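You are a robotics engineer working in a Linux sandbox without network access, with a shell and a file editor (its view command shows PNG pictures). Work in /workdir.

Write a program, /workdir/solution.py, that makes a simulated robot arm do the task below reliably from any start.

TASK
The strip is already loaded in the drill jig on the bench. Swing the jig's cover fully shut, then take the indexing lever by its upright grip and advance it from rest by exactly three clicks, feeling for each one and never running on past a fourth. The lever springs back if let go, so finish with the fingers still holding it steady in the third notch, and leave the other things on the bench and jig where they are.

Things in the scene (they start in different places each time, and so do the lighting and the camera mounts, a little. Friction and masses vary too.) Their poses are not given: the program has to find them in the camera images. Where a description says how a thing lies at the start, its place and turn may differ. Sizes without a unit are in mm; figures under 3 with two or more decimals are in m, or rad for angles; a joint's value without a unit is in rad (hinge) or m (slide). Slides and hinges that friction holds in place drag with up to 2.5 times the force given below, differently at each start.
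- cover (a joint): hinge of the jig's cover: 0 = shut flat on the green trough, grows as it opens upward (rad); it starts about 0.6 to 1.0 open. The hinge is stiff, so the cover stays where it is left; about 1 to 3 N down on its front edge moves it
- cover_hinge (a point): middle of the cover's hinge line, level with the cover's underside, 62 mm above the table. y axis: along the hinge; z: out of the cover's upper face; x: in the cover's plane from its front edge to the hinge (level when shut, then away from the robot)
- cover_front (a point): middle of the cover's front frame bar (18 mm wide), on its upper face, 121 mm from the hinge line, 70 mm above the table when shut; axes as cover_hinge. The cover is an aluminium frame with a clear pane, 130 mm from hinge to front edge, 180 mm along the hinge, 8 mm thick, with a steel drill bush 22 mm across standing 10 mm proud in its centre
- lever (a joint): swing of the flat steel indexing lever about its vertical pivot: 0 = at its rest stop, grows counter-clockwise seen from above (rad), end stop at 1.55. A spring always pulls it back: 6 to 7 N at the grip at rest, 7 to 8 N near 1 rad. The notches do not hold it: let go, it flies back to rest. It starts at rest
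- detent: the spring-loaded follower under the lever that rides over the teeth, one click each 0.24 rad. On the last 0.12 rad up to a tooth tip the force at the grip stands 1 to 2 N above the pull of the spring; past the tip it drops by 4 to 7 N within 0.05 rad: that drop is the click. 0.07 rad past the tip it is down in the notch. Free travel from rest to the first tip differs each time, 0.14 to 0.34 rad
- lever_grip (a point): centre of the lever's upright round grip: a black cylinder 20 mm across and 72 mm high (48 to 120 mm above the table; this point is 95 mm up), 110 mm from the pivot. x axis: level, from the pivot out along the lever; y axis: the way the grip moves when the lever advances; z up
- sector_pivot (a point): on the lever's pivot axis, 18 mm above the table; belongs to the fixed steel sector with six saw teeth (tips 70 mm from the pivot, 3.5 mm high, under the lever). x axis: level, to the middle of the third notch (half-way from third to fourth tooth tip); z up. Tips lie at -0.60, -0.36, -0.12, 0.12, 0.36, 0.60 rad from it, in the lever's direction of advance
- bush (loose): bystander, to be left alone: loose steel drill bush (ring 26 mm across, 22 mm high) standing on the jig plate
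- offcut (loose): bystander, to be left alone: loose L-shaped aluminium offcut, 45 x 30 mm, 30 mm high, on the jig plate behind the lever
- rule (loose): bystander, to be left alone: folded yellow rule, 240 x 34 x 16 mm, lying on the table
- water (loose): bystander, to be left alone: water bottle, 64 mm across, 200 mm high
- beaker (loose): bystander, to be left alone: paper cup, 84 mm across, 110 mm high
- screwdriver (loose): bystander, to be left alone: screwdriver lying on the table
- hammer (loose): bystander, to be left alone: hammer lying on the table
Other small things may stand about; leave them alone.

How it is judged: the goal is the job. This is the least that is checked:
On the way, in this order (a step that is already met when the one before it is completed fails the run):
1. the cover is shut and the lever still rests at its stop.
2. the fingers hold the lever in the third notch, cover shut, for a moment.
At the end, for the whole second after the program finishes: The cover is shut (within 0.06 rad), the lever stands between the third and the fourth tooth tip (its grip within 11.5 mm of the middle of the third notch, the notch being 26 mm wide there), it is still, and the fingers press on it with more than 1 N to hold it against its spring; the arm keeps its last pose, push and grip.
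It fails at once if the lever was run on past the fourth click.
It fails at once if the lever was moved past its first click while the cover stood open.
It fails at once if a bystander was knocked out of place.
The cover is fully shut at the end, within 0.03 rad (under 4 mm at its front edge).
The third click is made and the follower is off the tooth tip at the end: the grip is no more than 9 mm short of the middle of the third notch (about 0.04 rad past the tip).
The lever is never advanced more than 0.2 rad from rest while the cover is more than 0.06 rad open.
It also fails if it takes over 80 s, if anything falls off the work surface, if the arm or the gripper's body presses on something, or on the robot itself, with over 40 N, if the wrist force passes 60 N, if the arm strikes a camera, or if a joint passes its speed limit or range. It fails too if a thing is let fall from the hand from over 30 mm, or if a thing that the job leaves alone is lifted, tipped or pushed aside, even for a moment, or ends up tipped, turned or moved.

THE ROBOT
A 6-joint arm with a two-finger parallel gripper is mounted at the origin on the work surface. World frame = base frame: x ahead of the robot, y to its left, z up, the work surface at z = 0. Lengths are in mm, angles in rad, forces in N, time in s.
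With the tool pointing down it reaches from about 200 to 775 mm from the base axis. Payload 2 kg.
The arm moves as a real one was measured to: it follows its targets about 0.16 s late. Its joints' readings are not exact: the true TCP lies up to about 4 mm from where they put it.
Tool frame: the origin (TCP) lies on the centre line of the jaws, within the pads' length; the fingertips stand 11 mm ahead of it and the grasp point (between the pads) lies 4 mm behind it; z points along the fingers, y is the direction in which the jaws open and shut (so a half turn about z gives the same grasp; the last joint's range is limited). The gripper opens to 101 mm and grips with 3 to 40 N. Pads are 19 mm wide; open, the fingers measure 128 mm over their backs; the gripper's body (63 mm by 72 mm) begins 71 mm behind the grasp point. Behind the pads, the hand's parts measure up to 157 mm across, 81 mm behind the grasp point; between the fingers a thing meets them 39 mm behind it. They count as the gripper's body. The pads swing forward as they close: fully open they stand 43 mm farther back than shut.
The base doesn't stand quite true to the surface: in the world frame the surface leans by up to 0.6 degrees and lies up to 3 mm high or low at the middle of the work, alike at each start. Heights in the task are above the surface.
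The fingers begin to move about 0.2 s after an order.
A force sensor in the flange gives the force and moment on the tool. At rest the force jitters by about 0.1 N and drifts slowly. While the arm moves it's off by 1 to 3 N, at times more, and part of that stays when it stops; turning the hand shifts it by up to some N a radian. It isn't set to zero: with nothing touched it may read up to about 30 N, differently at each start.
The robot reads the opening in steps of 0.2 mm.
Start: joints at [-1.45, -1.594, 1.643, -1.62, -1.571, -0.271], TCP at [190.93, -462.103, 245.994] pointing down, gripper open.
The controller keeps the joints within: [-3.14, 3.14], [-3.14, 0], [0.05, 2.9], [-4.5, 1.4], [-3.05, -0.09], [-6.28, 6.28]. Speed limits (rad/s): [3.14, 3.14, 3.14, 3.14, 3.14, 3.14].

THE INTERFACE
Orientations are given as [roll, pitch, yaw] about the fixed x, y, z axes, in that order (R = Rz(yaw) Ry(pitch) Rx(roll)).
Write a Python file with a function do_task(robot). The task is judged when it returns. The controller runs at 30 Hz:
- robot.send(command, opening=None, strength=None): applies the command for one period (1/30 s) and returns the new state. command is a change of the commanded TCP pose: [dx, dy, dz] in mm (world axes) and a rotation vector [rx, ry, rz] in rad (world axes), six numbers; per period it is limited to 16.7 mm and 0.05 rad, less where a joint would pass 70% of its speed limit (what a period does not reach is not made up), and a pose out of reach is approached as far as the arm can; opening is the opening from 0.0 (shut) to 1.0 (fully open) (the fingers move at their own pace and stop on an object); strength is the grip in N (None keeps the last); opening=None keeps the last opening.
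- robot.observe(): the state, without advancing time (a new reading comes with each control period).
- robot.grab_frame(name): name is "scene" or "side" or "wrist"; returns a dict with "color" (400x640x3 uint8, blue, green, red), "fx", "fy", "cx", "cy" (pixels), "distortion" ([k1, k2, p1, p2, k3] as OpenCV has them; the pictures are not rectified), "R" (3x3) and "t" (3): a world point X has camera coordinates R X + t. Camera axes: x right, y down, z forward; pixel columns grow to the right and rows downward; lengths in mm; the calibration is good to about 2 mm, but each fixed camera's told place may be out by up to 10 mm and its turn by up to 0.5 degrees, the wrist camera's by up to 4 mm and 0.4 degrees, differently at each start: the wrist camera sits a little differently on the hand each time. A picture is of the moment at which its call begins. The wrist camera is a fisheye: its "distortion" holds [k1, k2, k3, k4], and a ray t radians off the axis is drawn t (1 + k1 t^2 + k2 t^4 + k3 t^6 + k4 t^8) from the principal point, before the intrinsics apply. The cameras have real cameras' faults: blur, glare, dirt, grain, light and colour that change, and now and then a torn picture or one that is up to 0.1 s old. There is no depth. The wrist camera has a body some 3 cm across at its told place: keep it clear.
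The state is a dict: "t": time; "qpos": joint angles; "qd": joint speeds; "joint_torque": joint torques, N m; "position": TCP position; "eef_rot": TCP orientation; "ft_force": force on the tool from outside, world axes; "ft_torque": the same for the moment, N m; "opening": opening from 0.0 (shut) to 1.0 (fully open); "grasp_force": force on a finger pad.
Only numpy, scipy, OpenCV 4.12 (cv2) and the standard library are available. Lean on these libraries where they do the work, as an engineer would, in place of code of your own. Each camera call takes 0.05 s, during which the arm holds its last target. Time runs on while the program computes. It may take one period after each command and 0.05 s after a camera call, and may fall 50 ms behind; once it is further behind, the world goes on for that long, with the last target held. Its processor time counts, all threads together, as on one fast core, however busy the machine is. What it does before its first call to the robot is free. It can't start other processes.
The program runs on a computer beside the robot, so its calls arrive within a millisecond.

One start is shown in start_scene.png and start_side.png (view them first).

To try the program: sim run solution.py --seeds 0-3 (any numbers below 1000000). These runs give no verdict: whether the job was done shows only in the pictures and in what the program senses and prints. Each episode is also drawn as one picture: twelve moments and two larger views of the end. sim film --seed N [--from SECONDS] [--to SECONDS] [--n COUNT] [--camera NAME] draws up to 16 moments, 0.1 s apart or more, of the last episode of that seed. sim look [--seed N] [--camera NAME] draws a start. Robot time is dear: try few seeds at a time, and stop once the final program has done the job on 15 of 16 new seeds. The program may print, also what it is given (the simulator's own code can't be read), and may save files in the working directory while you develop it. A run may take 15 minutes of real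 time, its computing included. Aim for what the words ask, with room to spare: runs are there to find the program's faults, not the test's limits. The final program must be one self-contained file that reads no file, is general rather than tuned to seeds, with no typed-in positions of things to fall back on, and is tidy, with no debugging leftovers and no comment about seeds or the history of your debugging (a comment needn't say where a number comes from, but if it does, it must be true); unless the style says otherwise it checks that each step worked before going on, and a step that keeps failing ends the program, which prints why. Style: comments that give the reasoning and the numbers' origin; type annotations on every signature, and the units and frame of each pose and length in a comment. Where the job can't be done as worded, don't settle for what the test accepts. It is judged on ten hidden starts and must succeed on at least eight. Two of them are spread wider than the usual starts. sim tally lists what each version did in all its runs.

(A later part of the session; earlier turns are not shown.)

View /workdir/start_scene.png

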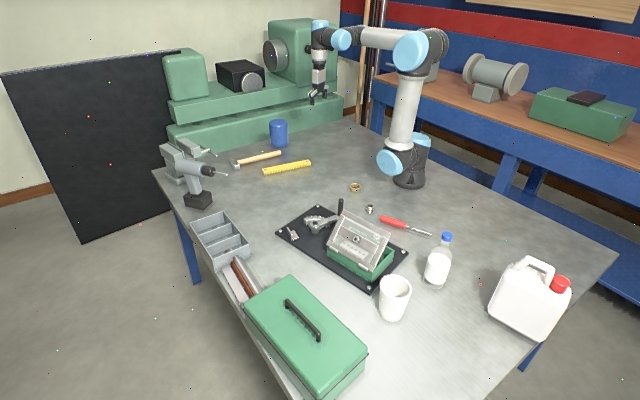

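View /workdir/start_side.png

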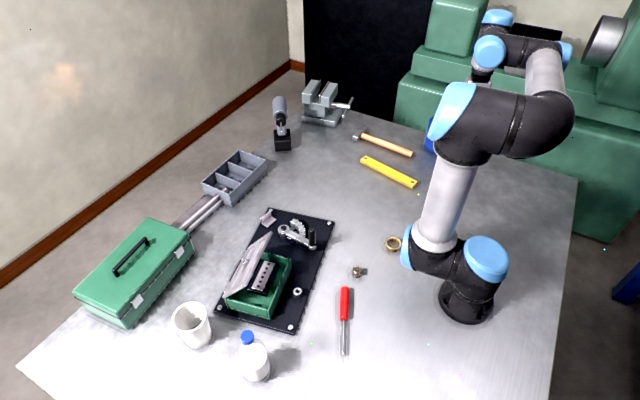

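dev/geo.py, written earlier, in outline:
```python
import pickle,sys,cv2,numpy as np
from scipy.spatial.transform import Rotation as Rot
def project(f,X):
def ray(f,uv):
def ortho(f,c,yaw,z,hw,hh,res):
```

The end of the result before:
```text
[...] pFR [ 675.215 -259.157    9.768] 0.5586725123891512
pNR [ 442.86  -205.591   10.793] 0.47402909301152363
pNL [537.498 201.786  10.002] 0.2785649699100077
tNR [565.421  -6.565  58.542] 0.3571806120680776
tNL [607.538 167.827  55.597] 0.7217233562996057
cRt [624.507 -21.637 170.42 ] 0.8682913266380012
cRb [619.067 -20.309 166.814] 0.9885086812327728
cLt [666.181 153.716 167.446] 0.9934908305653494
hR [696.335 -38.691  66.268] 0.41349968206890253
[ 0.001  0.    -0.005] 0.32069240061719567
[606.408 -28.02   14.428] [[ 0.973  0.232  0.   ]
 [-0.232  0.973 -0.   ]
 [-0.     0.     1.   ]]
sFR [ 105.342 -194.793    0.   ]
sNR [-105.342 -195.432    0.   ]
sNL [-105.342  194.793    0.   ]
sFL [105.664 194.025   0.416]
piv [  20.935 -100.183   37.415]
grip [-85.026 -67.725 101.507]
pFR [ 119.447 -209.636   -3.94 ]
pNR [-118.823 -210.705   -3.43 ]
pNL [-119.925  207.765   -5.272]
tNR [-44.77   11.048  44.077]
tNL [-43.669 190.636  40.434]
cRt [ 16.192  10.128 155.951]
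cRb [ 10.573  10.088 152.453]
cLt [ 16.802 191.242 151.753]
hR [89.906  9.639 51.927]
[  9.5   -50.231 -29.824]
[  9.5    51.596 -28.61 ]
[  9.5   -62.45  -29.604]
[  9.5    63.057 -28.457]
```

```bash
cd /workdir/dev; cat > t5.py <<'E'
from geo import *
import glob
fns=sorted(glob.glob('data/e2_*'))
rec,_=pickle.load(open(fns[3],'rb'))
c=np.array([606.4,-28.0,-3.]); yaw=-0.234; Rj=Rot.from_euler('z',yaw).as_matrix()
def med(i):
    f=dict(rec[i][1]); f['color']=np.median([rec[i+j][1]['color'] for j in range(3)],0).astype(np.uint8); 
    dR=Rot.from_rotvec([0.001,0,-0.005]).as_matrix(); f['R']=dR@f['R']; f['t']=dR@f['t']; return f
def plane(f,o,a,b,na,nb,res=0.25):
    u,v=np.meshgrid(np.arange(-na,na,res),np.arange(-nb,nb,res))
    X=(np.array(o)+u[...,None]*np.array(a)+v[...,None]*np.array(b))@Rj.T+c
    m=project(f,X).astype(np.float32); im=cv2.remap(f['color'],m[...,0],m[...,1],cv2.INTER_CUBIC)
    for k in range(-200,200,10):
        x=int((k+na)/res); y=int((k+nb)/res); L=14 if k%50==0 else 6
        cv2.line(im,(x,0),(x,L),(0,0,255)); cv2.line(im,(0,y),(L,y),(0,0,255))
    return im
th=0.955; ex=np.array([np.cos(th),0,-np.sin(th)]); ez=np.array([np.sin(th),0,np.cos(th)])
a=plane(med(2),np.array([85,100,62])+8*ez-65*ex,[0,-1,0],-ex,100,80)
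b=plane(med(11),np.array([85,100,62])+8*ez-65*ex,[0,-1,0],-ex,100,80)
er=np.array([-np.cos(.3),np.sin(.3),0]); et=np.array([-np.sin(.3),-np.cos(.3),0])
d=plane(med(8),np.array([20,-100,44])+50*er,et,er,100,80)
e=plane(med(8),np.array([20,-100,20])+50*er,et,er,100,80)
cv2.imwrite('o.png',np.vstack([np.hstack([a,b]),np.hstack([d,e])]))
E
python3 t5.py
```

View /workdir/dev/o.png

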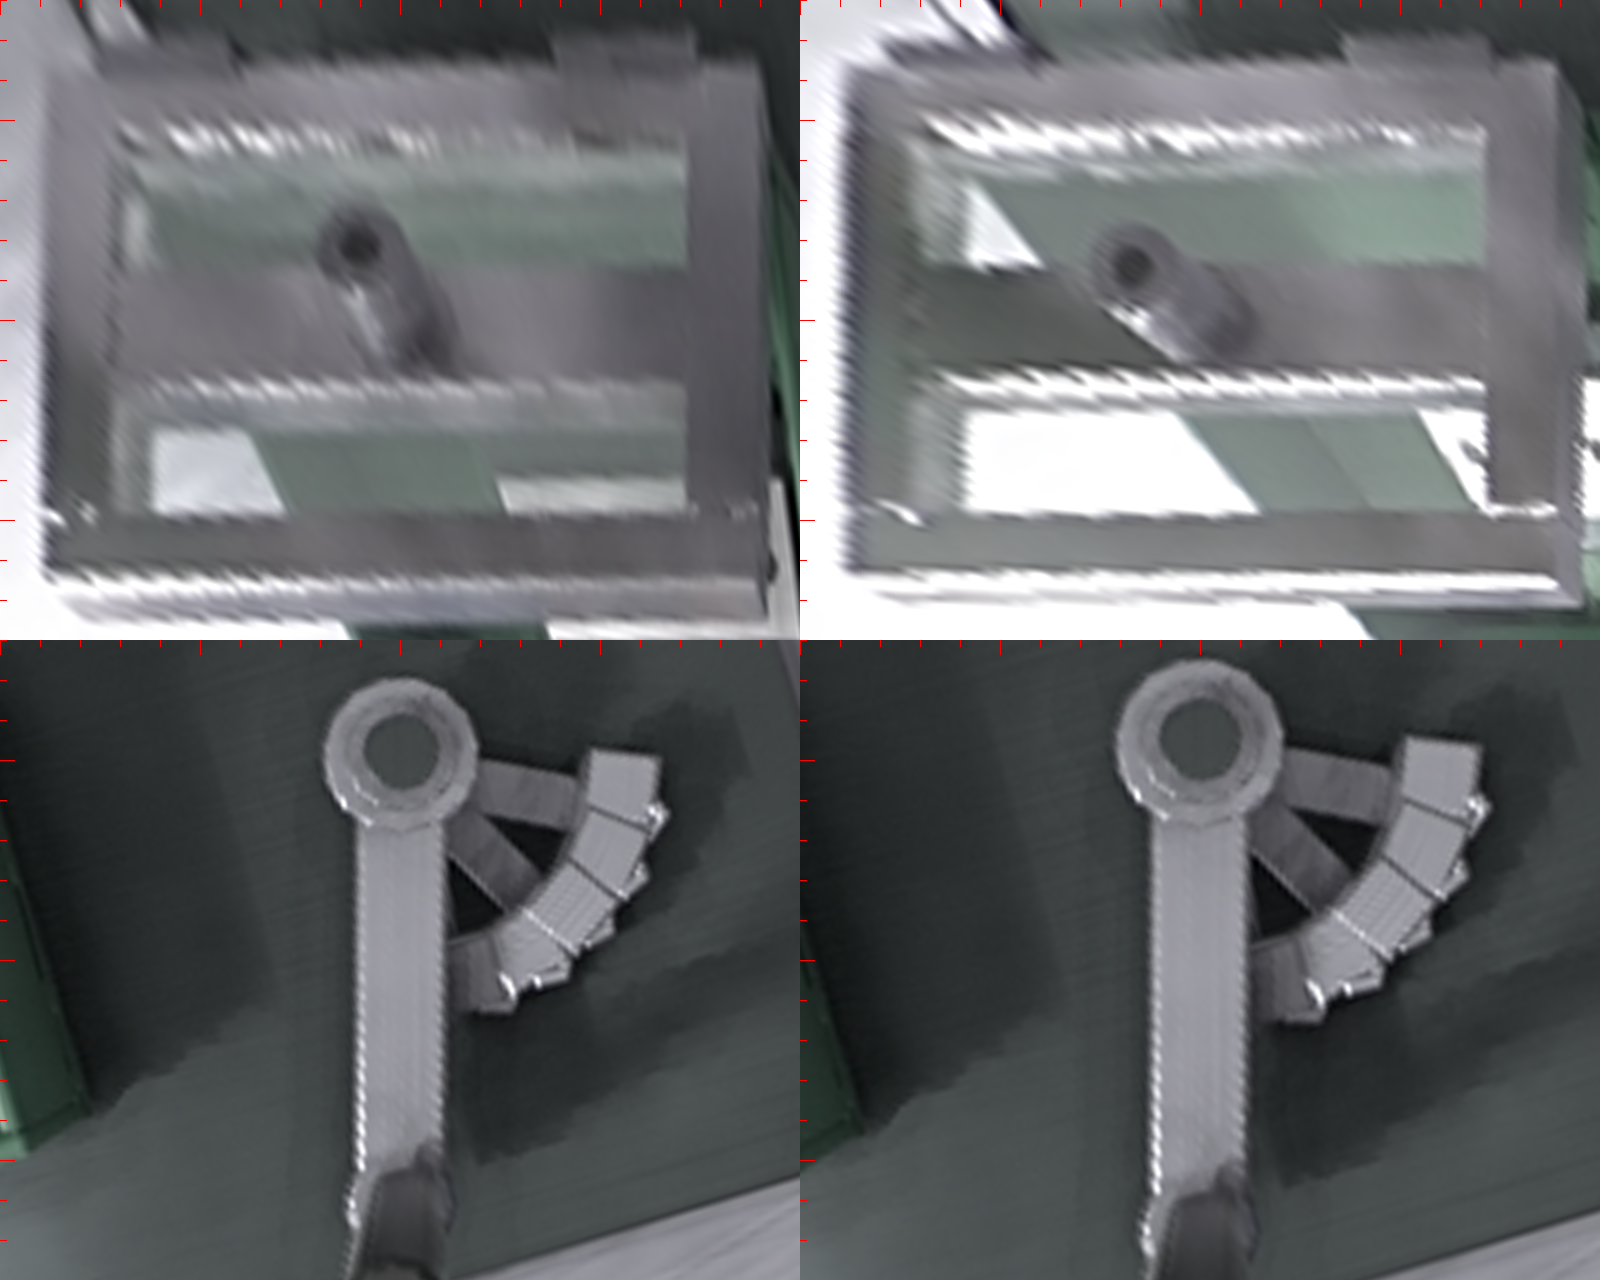

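```bash
cd /workdir; cat > solution.py <<'E'
"""Shut the drill jig's cover, then advance its indexing lever by exactly three clicks.

Units are mm, rad, N and s throughout.  Frames:
  world  the robot's base frame.
  jig    origin on the table under the middle of the jig plate; x from the cover's front edge
         to its hinge, y along the hinge from the lever towards the trough, z up.
  lever  origin on the table under the pivot; x out along the resting lever, y the way it
         advances, z up.
  cover  origin in the middle of the hinge line; axes as the jig's while the cover is shut.
The hand always points down, so its pose is a TCP position and a yaw: the heading of the
tool's x axis, which lies along the pads' width and points to the wrist camera's side.
"""
from __future__ import annotations

from dataclasses import dataclass
from typing import Any, Callable

import cv2
import numpy as np
from scipy.ndimage import gaussian_filter1d, map_coordinates
from scipy.optimize import least_squares
from scipy.spatial.transform import Rotation

cv2.setNumThreads(1)  # processor time counts over all threads, so more of them gain nothing

Array = np.ndarray
State = dict[str, Any]

# ---- The jig: from the task's description (mm, rad) ----
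COVER_LENGTH, COVER_WIDTH, COVER_THICKNESS, COVER_BAR = 130.0, 180.0, 8.0, 18.0
HINGE_HEIGHT = 62.0
GRIP_ARM, GRIP_RADIUS, GRIP_TOP = 110.0, 10.0, 120.0
TOOTH_PITCH = 0.24
FIRST_TIP = (0.14, 0.34)
CLICKS = 3

# ---- The jig: measured in wrist pictures taken from several sides (mm, rad; jig frame) ----
PLATE_HALF, PLATE_TOP = (120.0, 210.0), 12.0
SCREW_AT, SCREW_RADIUS, SCREW_TOP = (105.0, 195.0), 7.0, 16.0
HINGE = np.array([85.0, 100.0, HINGE_HEIGHT])
CENTRE_BAR = 28.0
PIVOT = np.array([20.0, -100.0, 0.0])
REST_HEADING = np.pi - 0.3
LEVER_WIDTH, LEVER_TOP = 22.0, 44.0
HUB_RADIUS, HUB_TOP = 19.0, 46.0

# ---- The robot: from its description ----
PERIOD = 1 / 30
FULL_OPENING = 101.0
PAD_WIDTH = 19.0
TIP_SHUT, TIP_OPEN = 11.0, 11.0 - 43.0  # fingertips ahead of the TCP (mm, tool z)
SAFE_HEIGHT = 240.0


class StepFailed(Exception):
    """A step did not work; the message says why."""


# ======================================== geometry ========================================

@dataclass(frozen=True)
class Pose:
    """A frame given in its parent frame: origin (mm) and orientation."""
    origin: Array
    turn: Rotation

    @staticmethod
    def level(origin: Array, yaw: float) -> Pose:
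        return Pose(np.asarray(origin, float), Rotation.from_euler("z", yaw))

    def __call__(self, points: Any) -> Array:
        """Points (..., 3) of this frame, in the parent frame (mm)."""
        return np.asarray(points, float) @ self.turn.as_matrix().T + self.origin

    def __mul__(self, child: Pose) -> Pose:
        return Pose(self(child.origin), self.turn * child.turn)

    @property
    def yaw(self) -> float:
        return float(self.turn.as_euler("xyz")[2])


def cover_in_jig(angle: float) -> Pose:
    return Pose(HINGE, Rotation.from_euler("y", angle))


def line(start: tuple[float, ...], end: tuple[float, ...], spacing: float = 6.0) -> Array:
    count = int(np.linalg.norm(np.subtract(end, start)) / spacing) + 2
    return pieces(np.linspace(start, end, count))


def arc(centre: tuple[float, ...], radius: float, start: float, end: float, count: int) -> Array:
    angles = np.linspace(start, end, count + 1)
    return pieces(centre + radius * np.column_stack([np.cos(angles), np.sin(angles), 0 * angles]))


def pieces(points: Array) -> Array:
    return np.stack([points[:-1], points[1:]], axis=1)


def plate_edges() -> Array:
    (x, y), (sx, sy), z = PLATE_HALF, SCREW_AT, PLATE_TOP
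    rim = [line((x, -y, z), (-x, -y, z), 10), line((-x, -y, z), (-x, y, z), 10),
           line((x, -30, z), (x, -y, z), 10), line((-x, y, z), (-70, y, z), 10)]
    screws = [arc((px, py, SCREW_TOP), SCREW_RADIUS, 0, 2 * np.pi, 16)
              for px, py in ((sx, -sy), (-sx, -sy), (-sx, sy))]
    return np.concatenate(rim + screws)


def lever_edges() -> Array:
    half, z = LEVER_WIDTH / 2, LEVER_TOP
    return np.concatenate([line((25, -half, z), (92, -half, z), 3), line((92, half, z), (25, half, z), 3),
                           arc((0, 0, HUB_TOP), HUB_RADIUS, 2.0, 5.5, 24)])


def cover_edges() -> Array:
    z, side = COVER_THICKNESS, COVER_WIDTH / 2
    pane = side - COVER_BAR
    across = (-COVER_LENGTH, COVER_BAR - COVER_LENGTH, -(COVER_LENGTH + CENTRE_BAR) / 2,
              -(COVER_LENGTH - CENTRE_BAR) / 2)
    edges = [line((x, -pane, z), (x, pane, z)) for x in across]
    edges += [line((-COVER_LENGTH, y, z), (-COVER_BAR, y, z)) for y in (-side, -pane, pane, side)]
    return np.concatenate(edges)


# ========================================= vision =========================================

class Picture:
    def __init__(self, frames: list[dict[str, Any]]) -> None:
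        frame = frames[-1]
        self.colour = np.median([f["color"] for f in frames], axis=0).astype(np.float32)
        self.grey = cv2.GaussianBlur(np.log(self.colour.mean(axis=2) + 20), (0, 0), 0.7)
        self.matrix = np.array([[frame["fx"], 0, frame["cx"]], [0, frame["fy"], frame["cy"]], [0, 0, 1.0]])
        self.distortion = np.asarray(frame["distortion"], float)
        self.world = Pose(np.asarray(frame["t"], float), Rotation.from_matrix(frame["R"]))
        self.last_row = self.grey.shape[0] - 1.0

    def project(self, points: Array, mount: Pose | None = None) -> Array:
        local = (mount * self.world if mount else self.world)(points).reshape(-1, 1, 3)
        model = cv2.fisheye if len(self.distortion) == 4 else cv2
        pixels, _ = model.projectPoints(local, np.zeros(3), np.zeros(3), self.matrix, self.distortion)
        return pixels.reshape(*points.shape[:-1], 2)

    def shows(self, pixels: Array) -> Array:
        return np.all((pixels > 2) & (pixels < (self.grey.shape[1] - 3, self.last_row)), axis=-1)

    def slopes(self, edges: Array, mount: Pose, offsets: Array) -> tuple[Array, Array, Array]:
        ends = self.project(edges, mount)
        middle, along = ends.mean(axis=1), ends[:, 1] - ends[:, 0]
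        along /= np.linalg.norm(along, axis=1, keepdims=True)
        normal = np.column_stack([along[:, 1], -along[:, 0]])
        spots = middle[:, None] + offsets[:, None] * normal[:, None]
        def grey(at: Array) -> Array:
            return map_coordinates(self.grey, [at[..., 1], at[..., 0]], order=1, mode="nearest")
        slope = sum(grey(spots + s * along[:, None] + 0.5 * normal[:, None])
                    - grey(spots + s * along[:, None] - 0.5 * normal[:, None]) for s in (-1, 0, 1)) / 3
        return middle, normal, slope * self.shows(middle)[:, None]


def cells(centre: Any, half: float, cell: float, height: float) -> Array:
    steps = np.arange(-round(half / cell), round(half / cell) + 1) * cell
    x, y = np.meshgrid(centre[0] + steps, centre[1] + steps, indexing="ij")
    return np.stack([x, y, np.full_like(x, height)], axis=-1)


def top_view(picture: Picture, image: Array, grid: Array) -> Array:
    pixels = picture.project(grid[::4, ::4]).astype(np.float32)
    rows, columns = np.indices(grid.shape[:2], np.float32) / 4
    pixels = cv2.remap(pixels, columns, rows, cv2.INTER_LINEAR, borderMode=cv2.BORDER_REPLICATE)
    return cv2.remap(image, pixels, None, cv2.INTER_LINEAR, borderMode=cv2.BORDER_REPLICATE)


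def contrast(more: Array, less: Array) -> Array:
    return (more / more.sum() - less / less.sum()).astype(np.float32)


def search_jig(pictures: list[Picture], centre: Any, reach: float, yaws: Array, cell: float) -> Pose:
    margin = 270.0
    grid = cells(centre, reach + margin, cell, PLATE_TOP)
    grey, green = 0.0, 0.0
    for picture in pictures:
        blue_, green_, red_ = cv2.split(cv2.GaussianBlur(picture.colour, (0, 0), 1) + 8)
        grey += top_view(picture, picture.grey, grid)
        green += top_view(picture, np.clip(np.log(green_ / np.maximum(blue_, red_)), 0, 0.3), grid + (0, 0, 30))
    patch = cells((0, 0), margin, cell, 0.0)
    found = []
    for yaw in yaws:
        x, y, _ = np.moveaxis(Pose.level(np.zeros(3), -yaw)(patch), -1, 0)
        outside = np.maximum(abs(x) - PLATE_HALF[0], abs(y) - PLATE_HALF[1])
        band = abs(outside) < 4 * cell
        screw = np.hypot(abs(x) - SCREW_AT[0], abs(y) - SCREW_AT[1]) / SCREW_RADIUS
        trough = (abs(x - HINGE[0] + COVER_LENGTH / 2) < COVER_LENGTH / 2) & (abs(y - HINGE[1]) < COVER_WIDTH / 2)
        dark = contrast(band & (outside > 0), band & (outside < 0)) + 0.5 * contrast(screw < 1, (screw > 1) & (screw < 2))
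        score = (cv2.matchTemplate(grey, dark, cv2.TM_CCORR)
                 + 2 * cv2.matchTemplate(green, contrast(trough, (outside < 4 * cell) & ~trough), cv2.TM_CCORR))
        row, column = np.array(np.unravel_index(score.argmax(), score.shape)) + len(patch) // 2
        found.append((score.max(), *grid[row, column, :2], yaw))
    _, x, y, yaw = max(found)
    return Pose.level(np.array([x, y, 0.0]), yaw)


@dataclass(frozen=True)
class Scene:
    jig: Pose
    lever: Pose
    mount: Pose
    support: tuple[float, float] = (0.0, 0.0)


def fit_scene(pictures: list[Picture], rough: Pose) -> Scene:
    plate, lever = plate_edges(), lever_edges()
    spread = np.array([20, 20, 3, 0.005, 0.005, 0.1, 3, 3, 0.05, 2, 2, 2, 0.004, 0.004, 0.004])

    def unpack(scaled: Array) -> Scene:
        v = scaled * spread
        jig = rough * Pose(v[0:3], Rotation.from_rotvec(v[3:6]))
        return Scene(jig, jig * Pose.level(PIVOT + (v[6], v[7], 0), REST_HEADING + v[8]),
                     Pose(v[9:12], Rotation.from_rotvec(v[12:15])))

    def edges(scene: Scene) -> Array:
        return np.concatenate([scene.jig(plate), scene.lever(lever)])

    def misses(scaled: Array, matches: list[tuple[Array, Array, Array]]) -> Array:
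        scene = unpack(scaled)
        points = edges(scene).mean(axis=1)
        return np.array([np.where(seen, np.sum((picture.project(points, scene.mount) - at) * normal, axis=1), 0)
                         for picture, (at, normal, seen) in zip(pictures, matches)])

    scaled = np.zeros(len(spread))
    for reach in (6.0, 4.0, 2.5, 2.5):
        scene, matches = unpack(scaled), []
        offsets = np.arange(-reach, reach + 0.01, 0.25)
        for picture in pictures:
            middle, normal, slope = picture.slopes(edges(scene), scene.mount, offsets)
            best = np.argmax(slope * np.exp(-0.5 * (offsets / reach) ** 2), axis=1)
            matches.append((middle + offsets[best, None] * normal, normal, slope.max(axis=1) > 0.02))
        scaled = least_squares(lambda s: np.r_[misses(s, matches).ravel(), 0.5 * s], scaled,
                               loss="cauchy", f_scale=reach / 4, max_nfev=8).x
    hit = np.array([seen for _, _, seen in matches]) & (abs(misses(scaled, matches)) < 1)
    scene = unpack(scaled)
    shown = np.array([p.shows(p.project(edges(scene).mean(axis=1), scene.mount)) for p in pictures])
    n = len(plate)
    print("fit", np.round(scaled * spread, 3))
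    return Scene(scene.jig, scene.lever, scene.mount, (hit[:, :n].sum() / shown[:, :n].sum(), hit[:, n:].sum() / shown[:, n:].sum()))


def cover_scores(pictures: list[Picture], scene: Scene, angles: Array) -> Array:
    model = cover_edges()
    edges = np.concatenate([(scene.jig * cover_in_jig(angle))(model) for angle in angles])
    return np.mean([np.minimum(abs(p.slopes(edges, scene.mount, np.zeros(1))[2]), 0.1).reshape(len(angles), -1).mean(axis=1) for p in pictures], axis=0)


# ========================================= the arm ========================================

class Arm:
    def __init__(self, robot: Any) -> None:
        self.robot = robot
        self.state: State = robot.observe()
        self.target = np.array(self.state["position"], float)
        self.yaw = float(self.state["eef_rot"][2])

    @property
    def position(self) -> Array:
        return np.asarray(self.state["position"], float)

    @property
    def force(self) -> Array:
        return np.asarray(self.state["ft_force"], float)

    def step(self, target: Array, yaw: float) -> None:
        self.state = self.robot.send(np.r_[target - self.target, 0, 0, yaw - self.yaw])
        self.target, self.yaw = np.array(target, float), yaw

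    def hold(self, seconds: float) -> Array:
        forces = []
        for _ in range(round(seconds / PERIOD)):
            self.step(self.target, self.yaw)
            forces.append(self.force)
        return np.mean(forces[len(forces) // 2:], axis=0)

    def fingers(self, gap: float, strength: float) -> None:
        self.state = self.robot.send(np.zeros(6), opening=gap / FULL_OPENING, strength=strength)

    def move(self, goal: Array, yaw: float, speed: float = 250.0, stop: Callable[[], bool] = lambda: False) -> bool:
        start, start_yaw = self.target, self.yaw
        seconds = max(np.linalg.norm(goal - start) / speed, abs(yaw - start_yaw) / 0.8, 0.4)
        for u in np.linspace(0, 1, round(seconds / PERIOD) + 1)[1:]:
            share = u * u * (3 - 2 * u)
            self.step(start + share * (goal - start), start_yaw + share * (yaw - start_yaw))
            if stop():
                return False
        return True

    def picture(self, camera: str) -> Picture:
        picture = Picture([self.robot.grab_frame(camera) for _ in range(3)])
        if camera == "wrist":
            tool = Pose(self.position, Rotation.from_euler("xyz", self.state["eef_rot"]))
            picture.last_row = picture.project(tool([[PAD_WIDTH / 2, 0, TIP_OPEN]]))[0, 1] - 6
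        return picture


def look(arm: Arm, jig: Pose, over: tuple[float, float], height: float, turn: float) -> Picture:
    yaw = jig.yaw + turn
    arm.move(Pose.level(jig([*over, height]), yaw)([-83.0, 0, 0]), yaw)
    arm.hold(0.6)
    return arm.picture("wrist")


def do_task(robot: Any) -> None:
    arm = Arm(robot)
    fixed = [arm.picture("scene"), arm.picture("side")]
    rough = search_jig(fixed, (550, 0), 350, np.arange(-1.0, 1.01, 0.05), 6.0)
    print(rough.origin, rough.yaw)
    pictures = [look(arm, rough, (10, -50), 240, -0.7)]
    pictures.append(look(arm, rough, (20, -10), 260, 0.0))
    rough = search_jig(pictures[-1:], rough.origin, 50, rough.yaw + np.arange(-0.1, 0.101, 0.0125), 2.0)
    print(rough.origin, rough.yaw)
    pictures.append(look(arm, rough, (10, -50), 240, 0.7))
    scene = fit_scene(pictures, rough)
    jig = scene.jig
    print(jig.origin, jig.yaw, scene.support)
    angles = np.arange(-0.1, 1.3, 0.01)
    print("cover", angles[cover_scores(pictures, scene, angles).argmax()], arm.state["t"])

    def at(angle: float) -> Array:
        return jig(cover_in_jig(angle)([-122.0, 0, COVER_THICKNESS]) + (PAD_WIDTH / 2, 0, TIP_SHUT))
    arm.fingers(0, 20)
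    arm.move(np.r_[at(1.3)[:2], 250], jig.yaw)
    arm.move(at(1.3), jig.yaw, 100)
    zero = arm.hold(0.5)
    for angle in np.arange(1.3, 0.12, -0.35 * PERIOD):
        arm.step(at(angle), jig.yaw)
        if np.linalg.norm(arm.force - zero) > 25:
            raise StepFailed("blocked")
    while arm.force[2] - zero[2] < 14 and arm.target[2] > at(0)[2] - 12:
        arm.step(arm.target - (0, 0, 5 * PERIOD), jig.yaw)
    print("pressed", arm.hold(0.4) - zero, arm.position - at(0), arm.state["t"])
    arm.move(arm.target + (0, 0, 90), jig.yaw, 100)
    arm.fingers(101, 20)
    shut = [look(arm, jig, (-100, 60), 170, 0.0)]
    shut.append(look(arm, jig, (-10, -70), 170, -0.3))
    scene = fit_scene(pictures + shut, rough)
    print(scene.jig.origin, scene.jig.yaw, scene.support)
    print("cover", angles[cover_scores(shut, scene, angles).argmax()], arm.state["t"])
    lever = scene.lever
    yaw = scene.jig.yaw + (lever.yaw - np.pi - scene.jig.yaw + np.pi) % (2 * np.pi) - np.pi
    arm.fingers(50, 20)
    arm.move(lever([GRIP_ARM, 0, 150]), yaw)
    arm.hold(0.3)
    arm.picture("wrist")
    arm.move(lever([GRIP_ARM, 0, 96]), yaw, 50)
    zero = arm.hold(0.6)
    arm.picture("wrist")
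    arm.fingers(0, 15)
    for _ in range(45):
        arm.step(arm.target, yaw)
    print("grasp", arm.state["opening"] * 101, arm.state["grasp_force"], lever.turn.inv().apply(arm.force - zero), arm.state["t"])
    radius = GRIP_ARM
    zero = Rotation.from_euler("z", -yaw).apply(zero)
    for angle in np.arange(0, 0.85, 0.08 * PERIOD):
        arm.step(lever([radius * np.cos(angle), radius * np.sin(angle), 96]), yaw + angle)
        f = Rotation.from_euler("z", -arm.state["eef_rot"][2]).apply(arm.force) - zero
        radius -= np.clip(f[0] * 0.3, -3, 3) * PERIOD
        if np.linalg.norm(f) > 30:
            break
    arm.hold(1.0)
    arm.picture("wrist")
    robot.note = dict(lever=(lever.origin, lever.yaw), radius=radius)
E
cat > dev/logged.py <<'E'
import sys,pickle,time,builtins,importlib.util
import numpy as np
np.set_printoptions(precision=3,suppress=True,linewidth=170)
spec=importlib.util.spec_from_file_location('solution','/workdir/solution.py'); solution=importlib.util.module_from_spec(spec); sys.modules['solution']=solution; spec.loader.exec_module(solution)
class Rec:
    def __init__(s,r): s.r=r; s.log=[]; s.frames=[]; s.note=None
    def send(s,c,opening=None,strength=None):
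        st=s.r.send(c,opening=opening,strength=strength); s.log.append((np.array(c),opening,dict(st))); return st
    def observe(s): return s.r.observe()
    def grab_frame(s,n):
        f=s.r.grab_frame(n); s.frames.append((n,dict(f),dict(s.r.observe()))); return f
def do_task(robot):
    r=Rec(robot)
    try: solution.do_task(r)
    finally:
        fn='/workdir/dev/data/run_%d.pkl'%int(time.time()*10%1e8); print(fn)
        pickle.dump((r.log,r.frames,r.note),open(fn,'wb'))
E
cd dev; cat > t6.py <<'E'
import sys; sys.path.insert(0,'..')
from geo import *
import glob,time,solution as S
rows=[]
for fn in sorted(glob.glob('data/e2_*')):
    rec,_=pickle.load(open(fn,'rb'))
    t=time.time()
    r=S.search_jig([S.Picture([rec[i][1]]) for i in (0,1)],(550,0),350,np.arange(-1,1.01,.05),6.); print(r.origin,r.yaw,time.time()-t);t=time.time()
    P=[S.Picture([rec[i+j][1] for j in range(3)]) for i in (2,5,8,11)]
    for p in P:p.last_row=228
    print(time.time()-t);t=time.time()
    r=S.search_jig(P[:1],r.origin,50,r.yaw+np.arange(-.1,.101,.0125),2.); print(r.origin,r.yaw,time.time()-t);t=time.time()
    sc=S.fit_scene(P,r); print(sc.jig.origin,sc.jig.yaw,sc.support,time.time()-t);t=time.time()
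    a=np.arange(-.1,1.3,.01); s=S.cover_scores(P,sc,a); print('cover',a[s.argmax()],s.max(),np.median(s),s[5:15].max(),time.time()-t)
    ims=[]
    for p in P[1:3]:
        im=cv2.resize(np.clip(p.colour*1.4,0,255).astype(np.uint8),None,fx=2,fy=2,interpolation=cv2.INTER_CUBIC)
        E=np.concatenate([sc.jig(S.plate_edges()),sc.lever(S.lever_edges()),(sc.jig*S.cover_in_jig(a[s.argmax()]))(S.cover_edges()),sc.lever(S.arc((110,0,120),10,0,6.28,16))])
        for u in p.project(E.mean(1),sc.mount): cv2.circle(im,tuple(np.round(u*2+.5).astype(int)),1,(0,0,255),-1)
        ims.append(im[:420,250:1050])
    rows.append(np.hstack(ims))
cv2.imwrite('o.png',np.vstack(rows))
E
python3 t6.py
```

View /workdir/dev/o.png

```text
[628. -84.   0.] 0.05000000000000093 0.08608412742614746
0.10420703887939453
[624. -78.   0.] 0.050000000000000905 0.1512770652770996
fit [ 1.422 -0.3    2.26  -0.002  0.007  0.     0.076 -0.06  -0.005  0.004  0.261 -0.752 -0.003 -0.002  0.002]
[625.435 -78.229   2.26 ] 0.050259393498439484 (np.float64(0.9884169884169884), np.float64(0.975)) 0.133925199508667
cover 0.8899999999999996 0.07696044 0.03484751 0.043350656 0.06331539154052734
[616. -72.   0.] -0.1999999999999993 0.07378029823303223
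0.09048342704772949
[604. -86.   0.] -0.22499999999999928 0.1469097137451172
fit [ 1.158  1.311  0.823 -0.004  0.007  0.001 -0.098 -0.152 -0.001 -0.015  0.119 -0.334 -0.001  0.002  0.005]
[605.421 -84.98    0.823] -0.22450161336794244 (np.float64(0.9824561403508771), np.float64(0.9964285714285714)) 0.13478922843933105
cover 0.7099999999999996 0.07005875 0.023687046 0.026999762 0.05789446830749512
[514. 168.   0.] -0.0999999999999992 0.07374906539916992
0.0972447395324707
[520. 170.   0.] -0.12499999999999922 0.14470410346984863
fit [ 1.709 -0.976  1.052 -0.005  0.008 -0.006  0.302 -0.221  0.005  0.01   0.144 -0.421 -0.004 -0.001 -0.001]
[521.574 168.819   1.052] -0.13068893155683514 (np.float64(0.9134438305709024), np.float64(0.9785714285714285)) 0.12288022041320801
cover 0.6399999999999997 0.07726656 0.02645818 0.02901851 0.05287766456604004
[604. -24.   0.] -0.24999999999999933 0.06445479393005371
0.08631277084350586
[606. -28.   0.] -0.22499999999999934 0.14238381385803223
fit [ 2.002 -0.145 -1.476 -0.004  0.006 -0.005 -0.038 -0.231 -0.004  0.001 -0.228  0.547 -0.004 -0.001 -0.001]
[607.919 -28.588  -1.476] -0.23032787570580027 (np.float64(0.9512195121951219), np.float64(0.9928571428571429)) 0.12623810768127441
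cover 0.9399999999999996 0.06614612 0.034964725 0.04010988 0.05586075782775879
```

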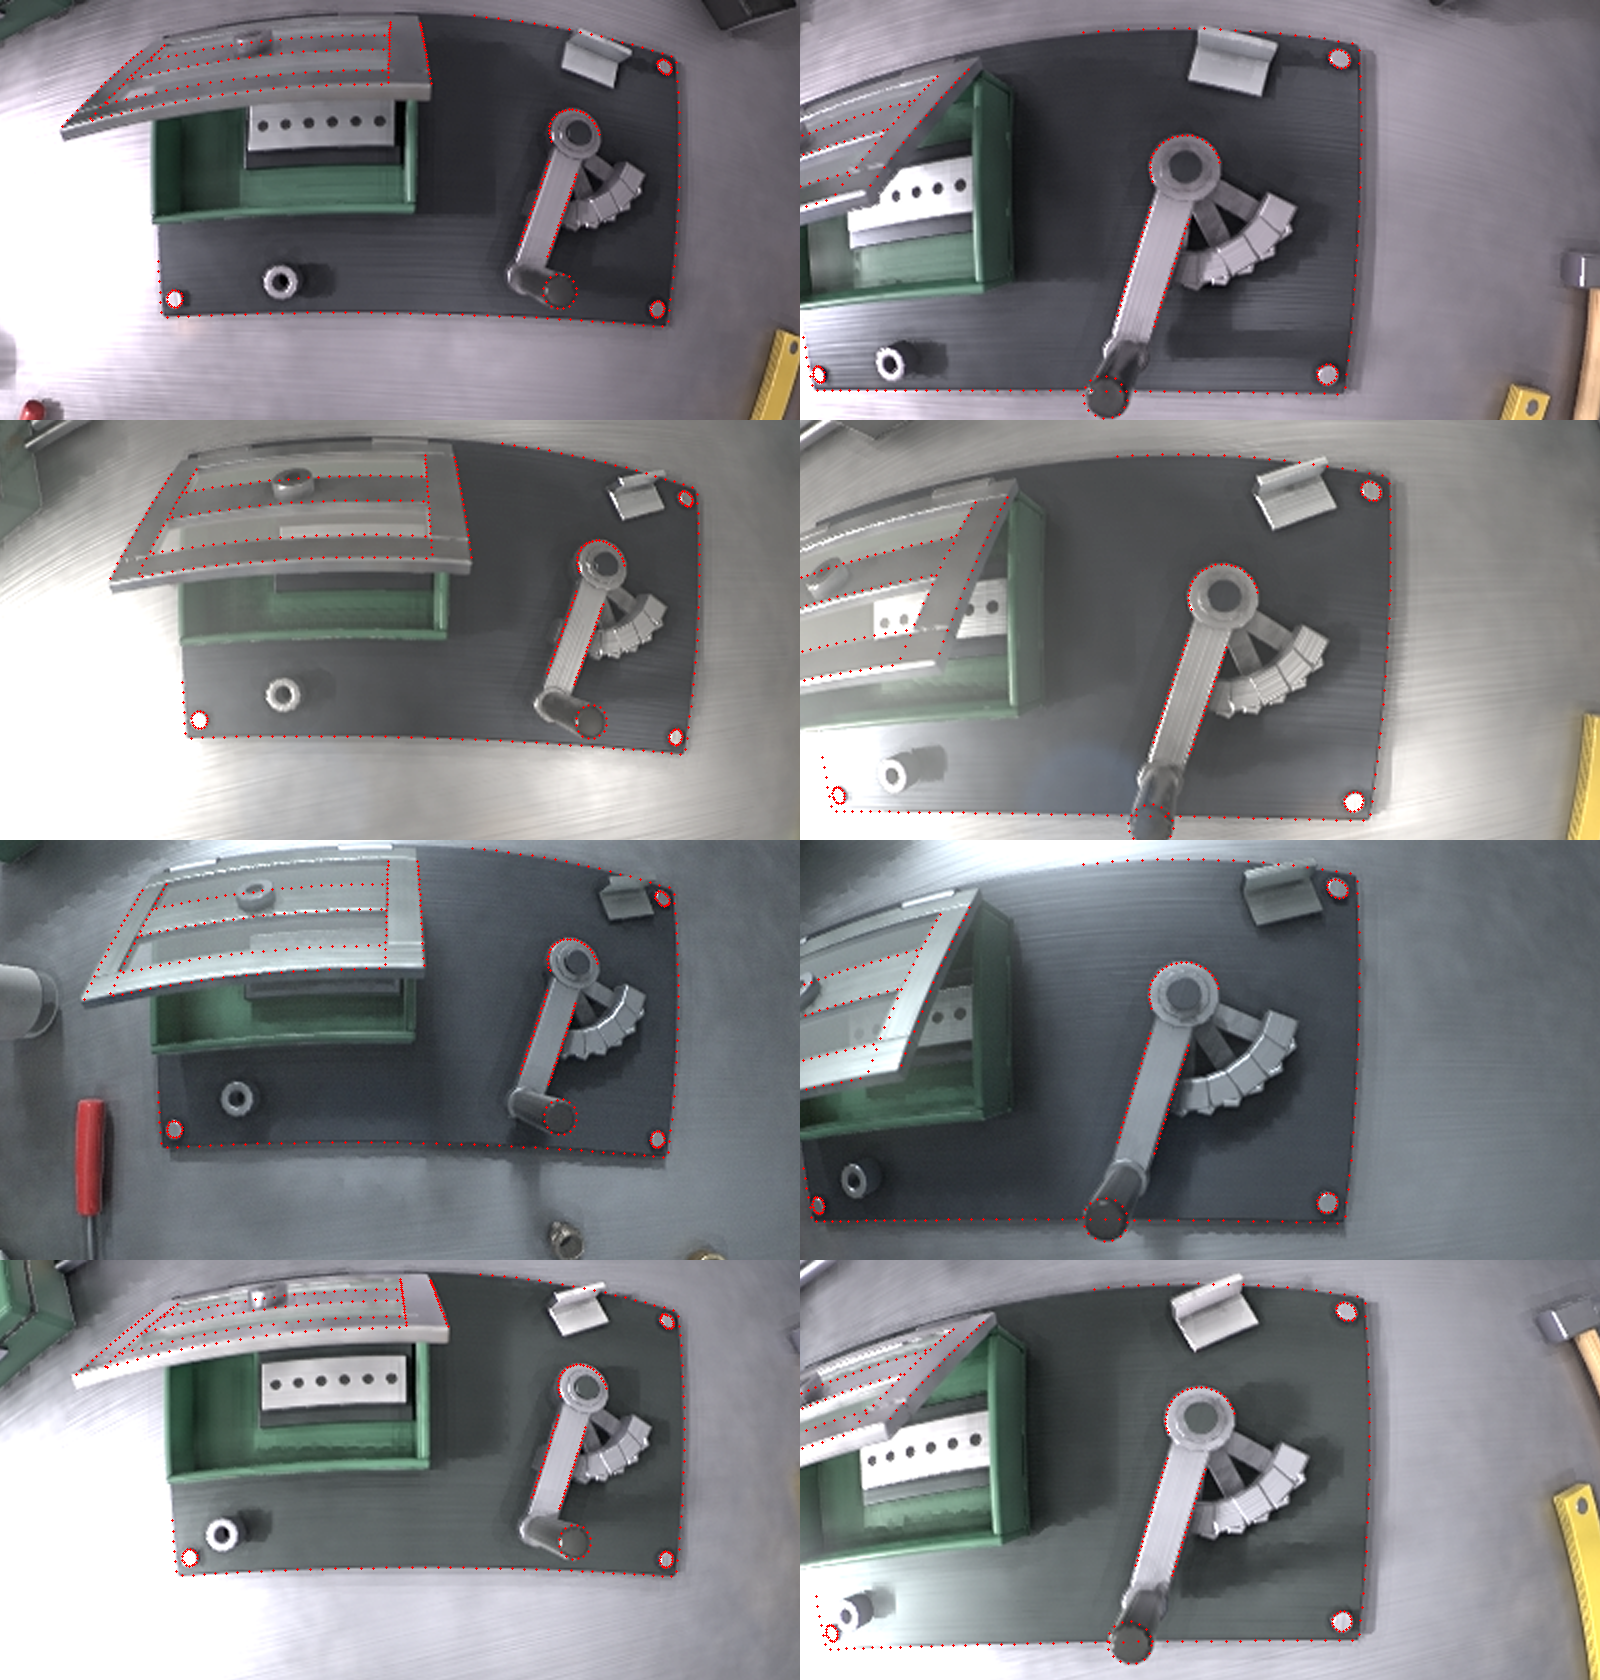

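```bash
cd /workdir; sim run dev/logged.py --seeds 5; python3 -c "import matplotlib; print(matplotlib.__version__)"
```

```text
seed 5: ran (37.0 s, 0.8 s of it while the program computed)
  peaks (forces smoothed over 0.04 s; joint_speed as a share of its limit): {'wrist_N': 27.51, 'joint_speed': 0.52}
  printed:
    [544.  30.   0.] -0.0999999999999992
    [544.  30.   0.] -0.11249999999999923
    fit [-2.946  2.385 -0.129 -0.004  0.004 -0.007  0.439 -0.322  0.001  0.771 -2.428 -0.453  0.     0.002  0.002]
    [541.34   32.701  -0.129] -0.11939956772785706 (np.float64(0.9489795918367347), np.float64(0.9904761904761905))
    cover 0.6199999999999997 6.8667
    pressed [-14.403  -1.297  22.973] [ 1.646 -0.181  1.921] 15.825
    fit [-3.113  2.397 -0.104 -0.003  0.005 -0.002  0.596 -0.546 -0.     0.797 -2.242 -0.464  0.001 -0.     0.006]
    [541.176  32.731  -0.104] -0.11485294123058772 (np.float64(0.9166666666666666), np.float64(0.9828571428571429))
    cover -0.01000000000000005 19.3083
    grasp 19.463541666666668 13.4400974214077 [ 1.68  -2.162  3.085] 23.8167
    /workdir/dev/data/run_92195857.pkl
seed 5 drawn, picture: /workdir/pics/film_6_5.png
1 run
Traceback (most recent call last):
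  File "<string>", line 1, in <module>
    import matplotlib; print(matplotlib.__version__)
    ^^^^^^^^^^^^^^^^^
ModuleNotFoundError: No module named 'matplotlib'
```

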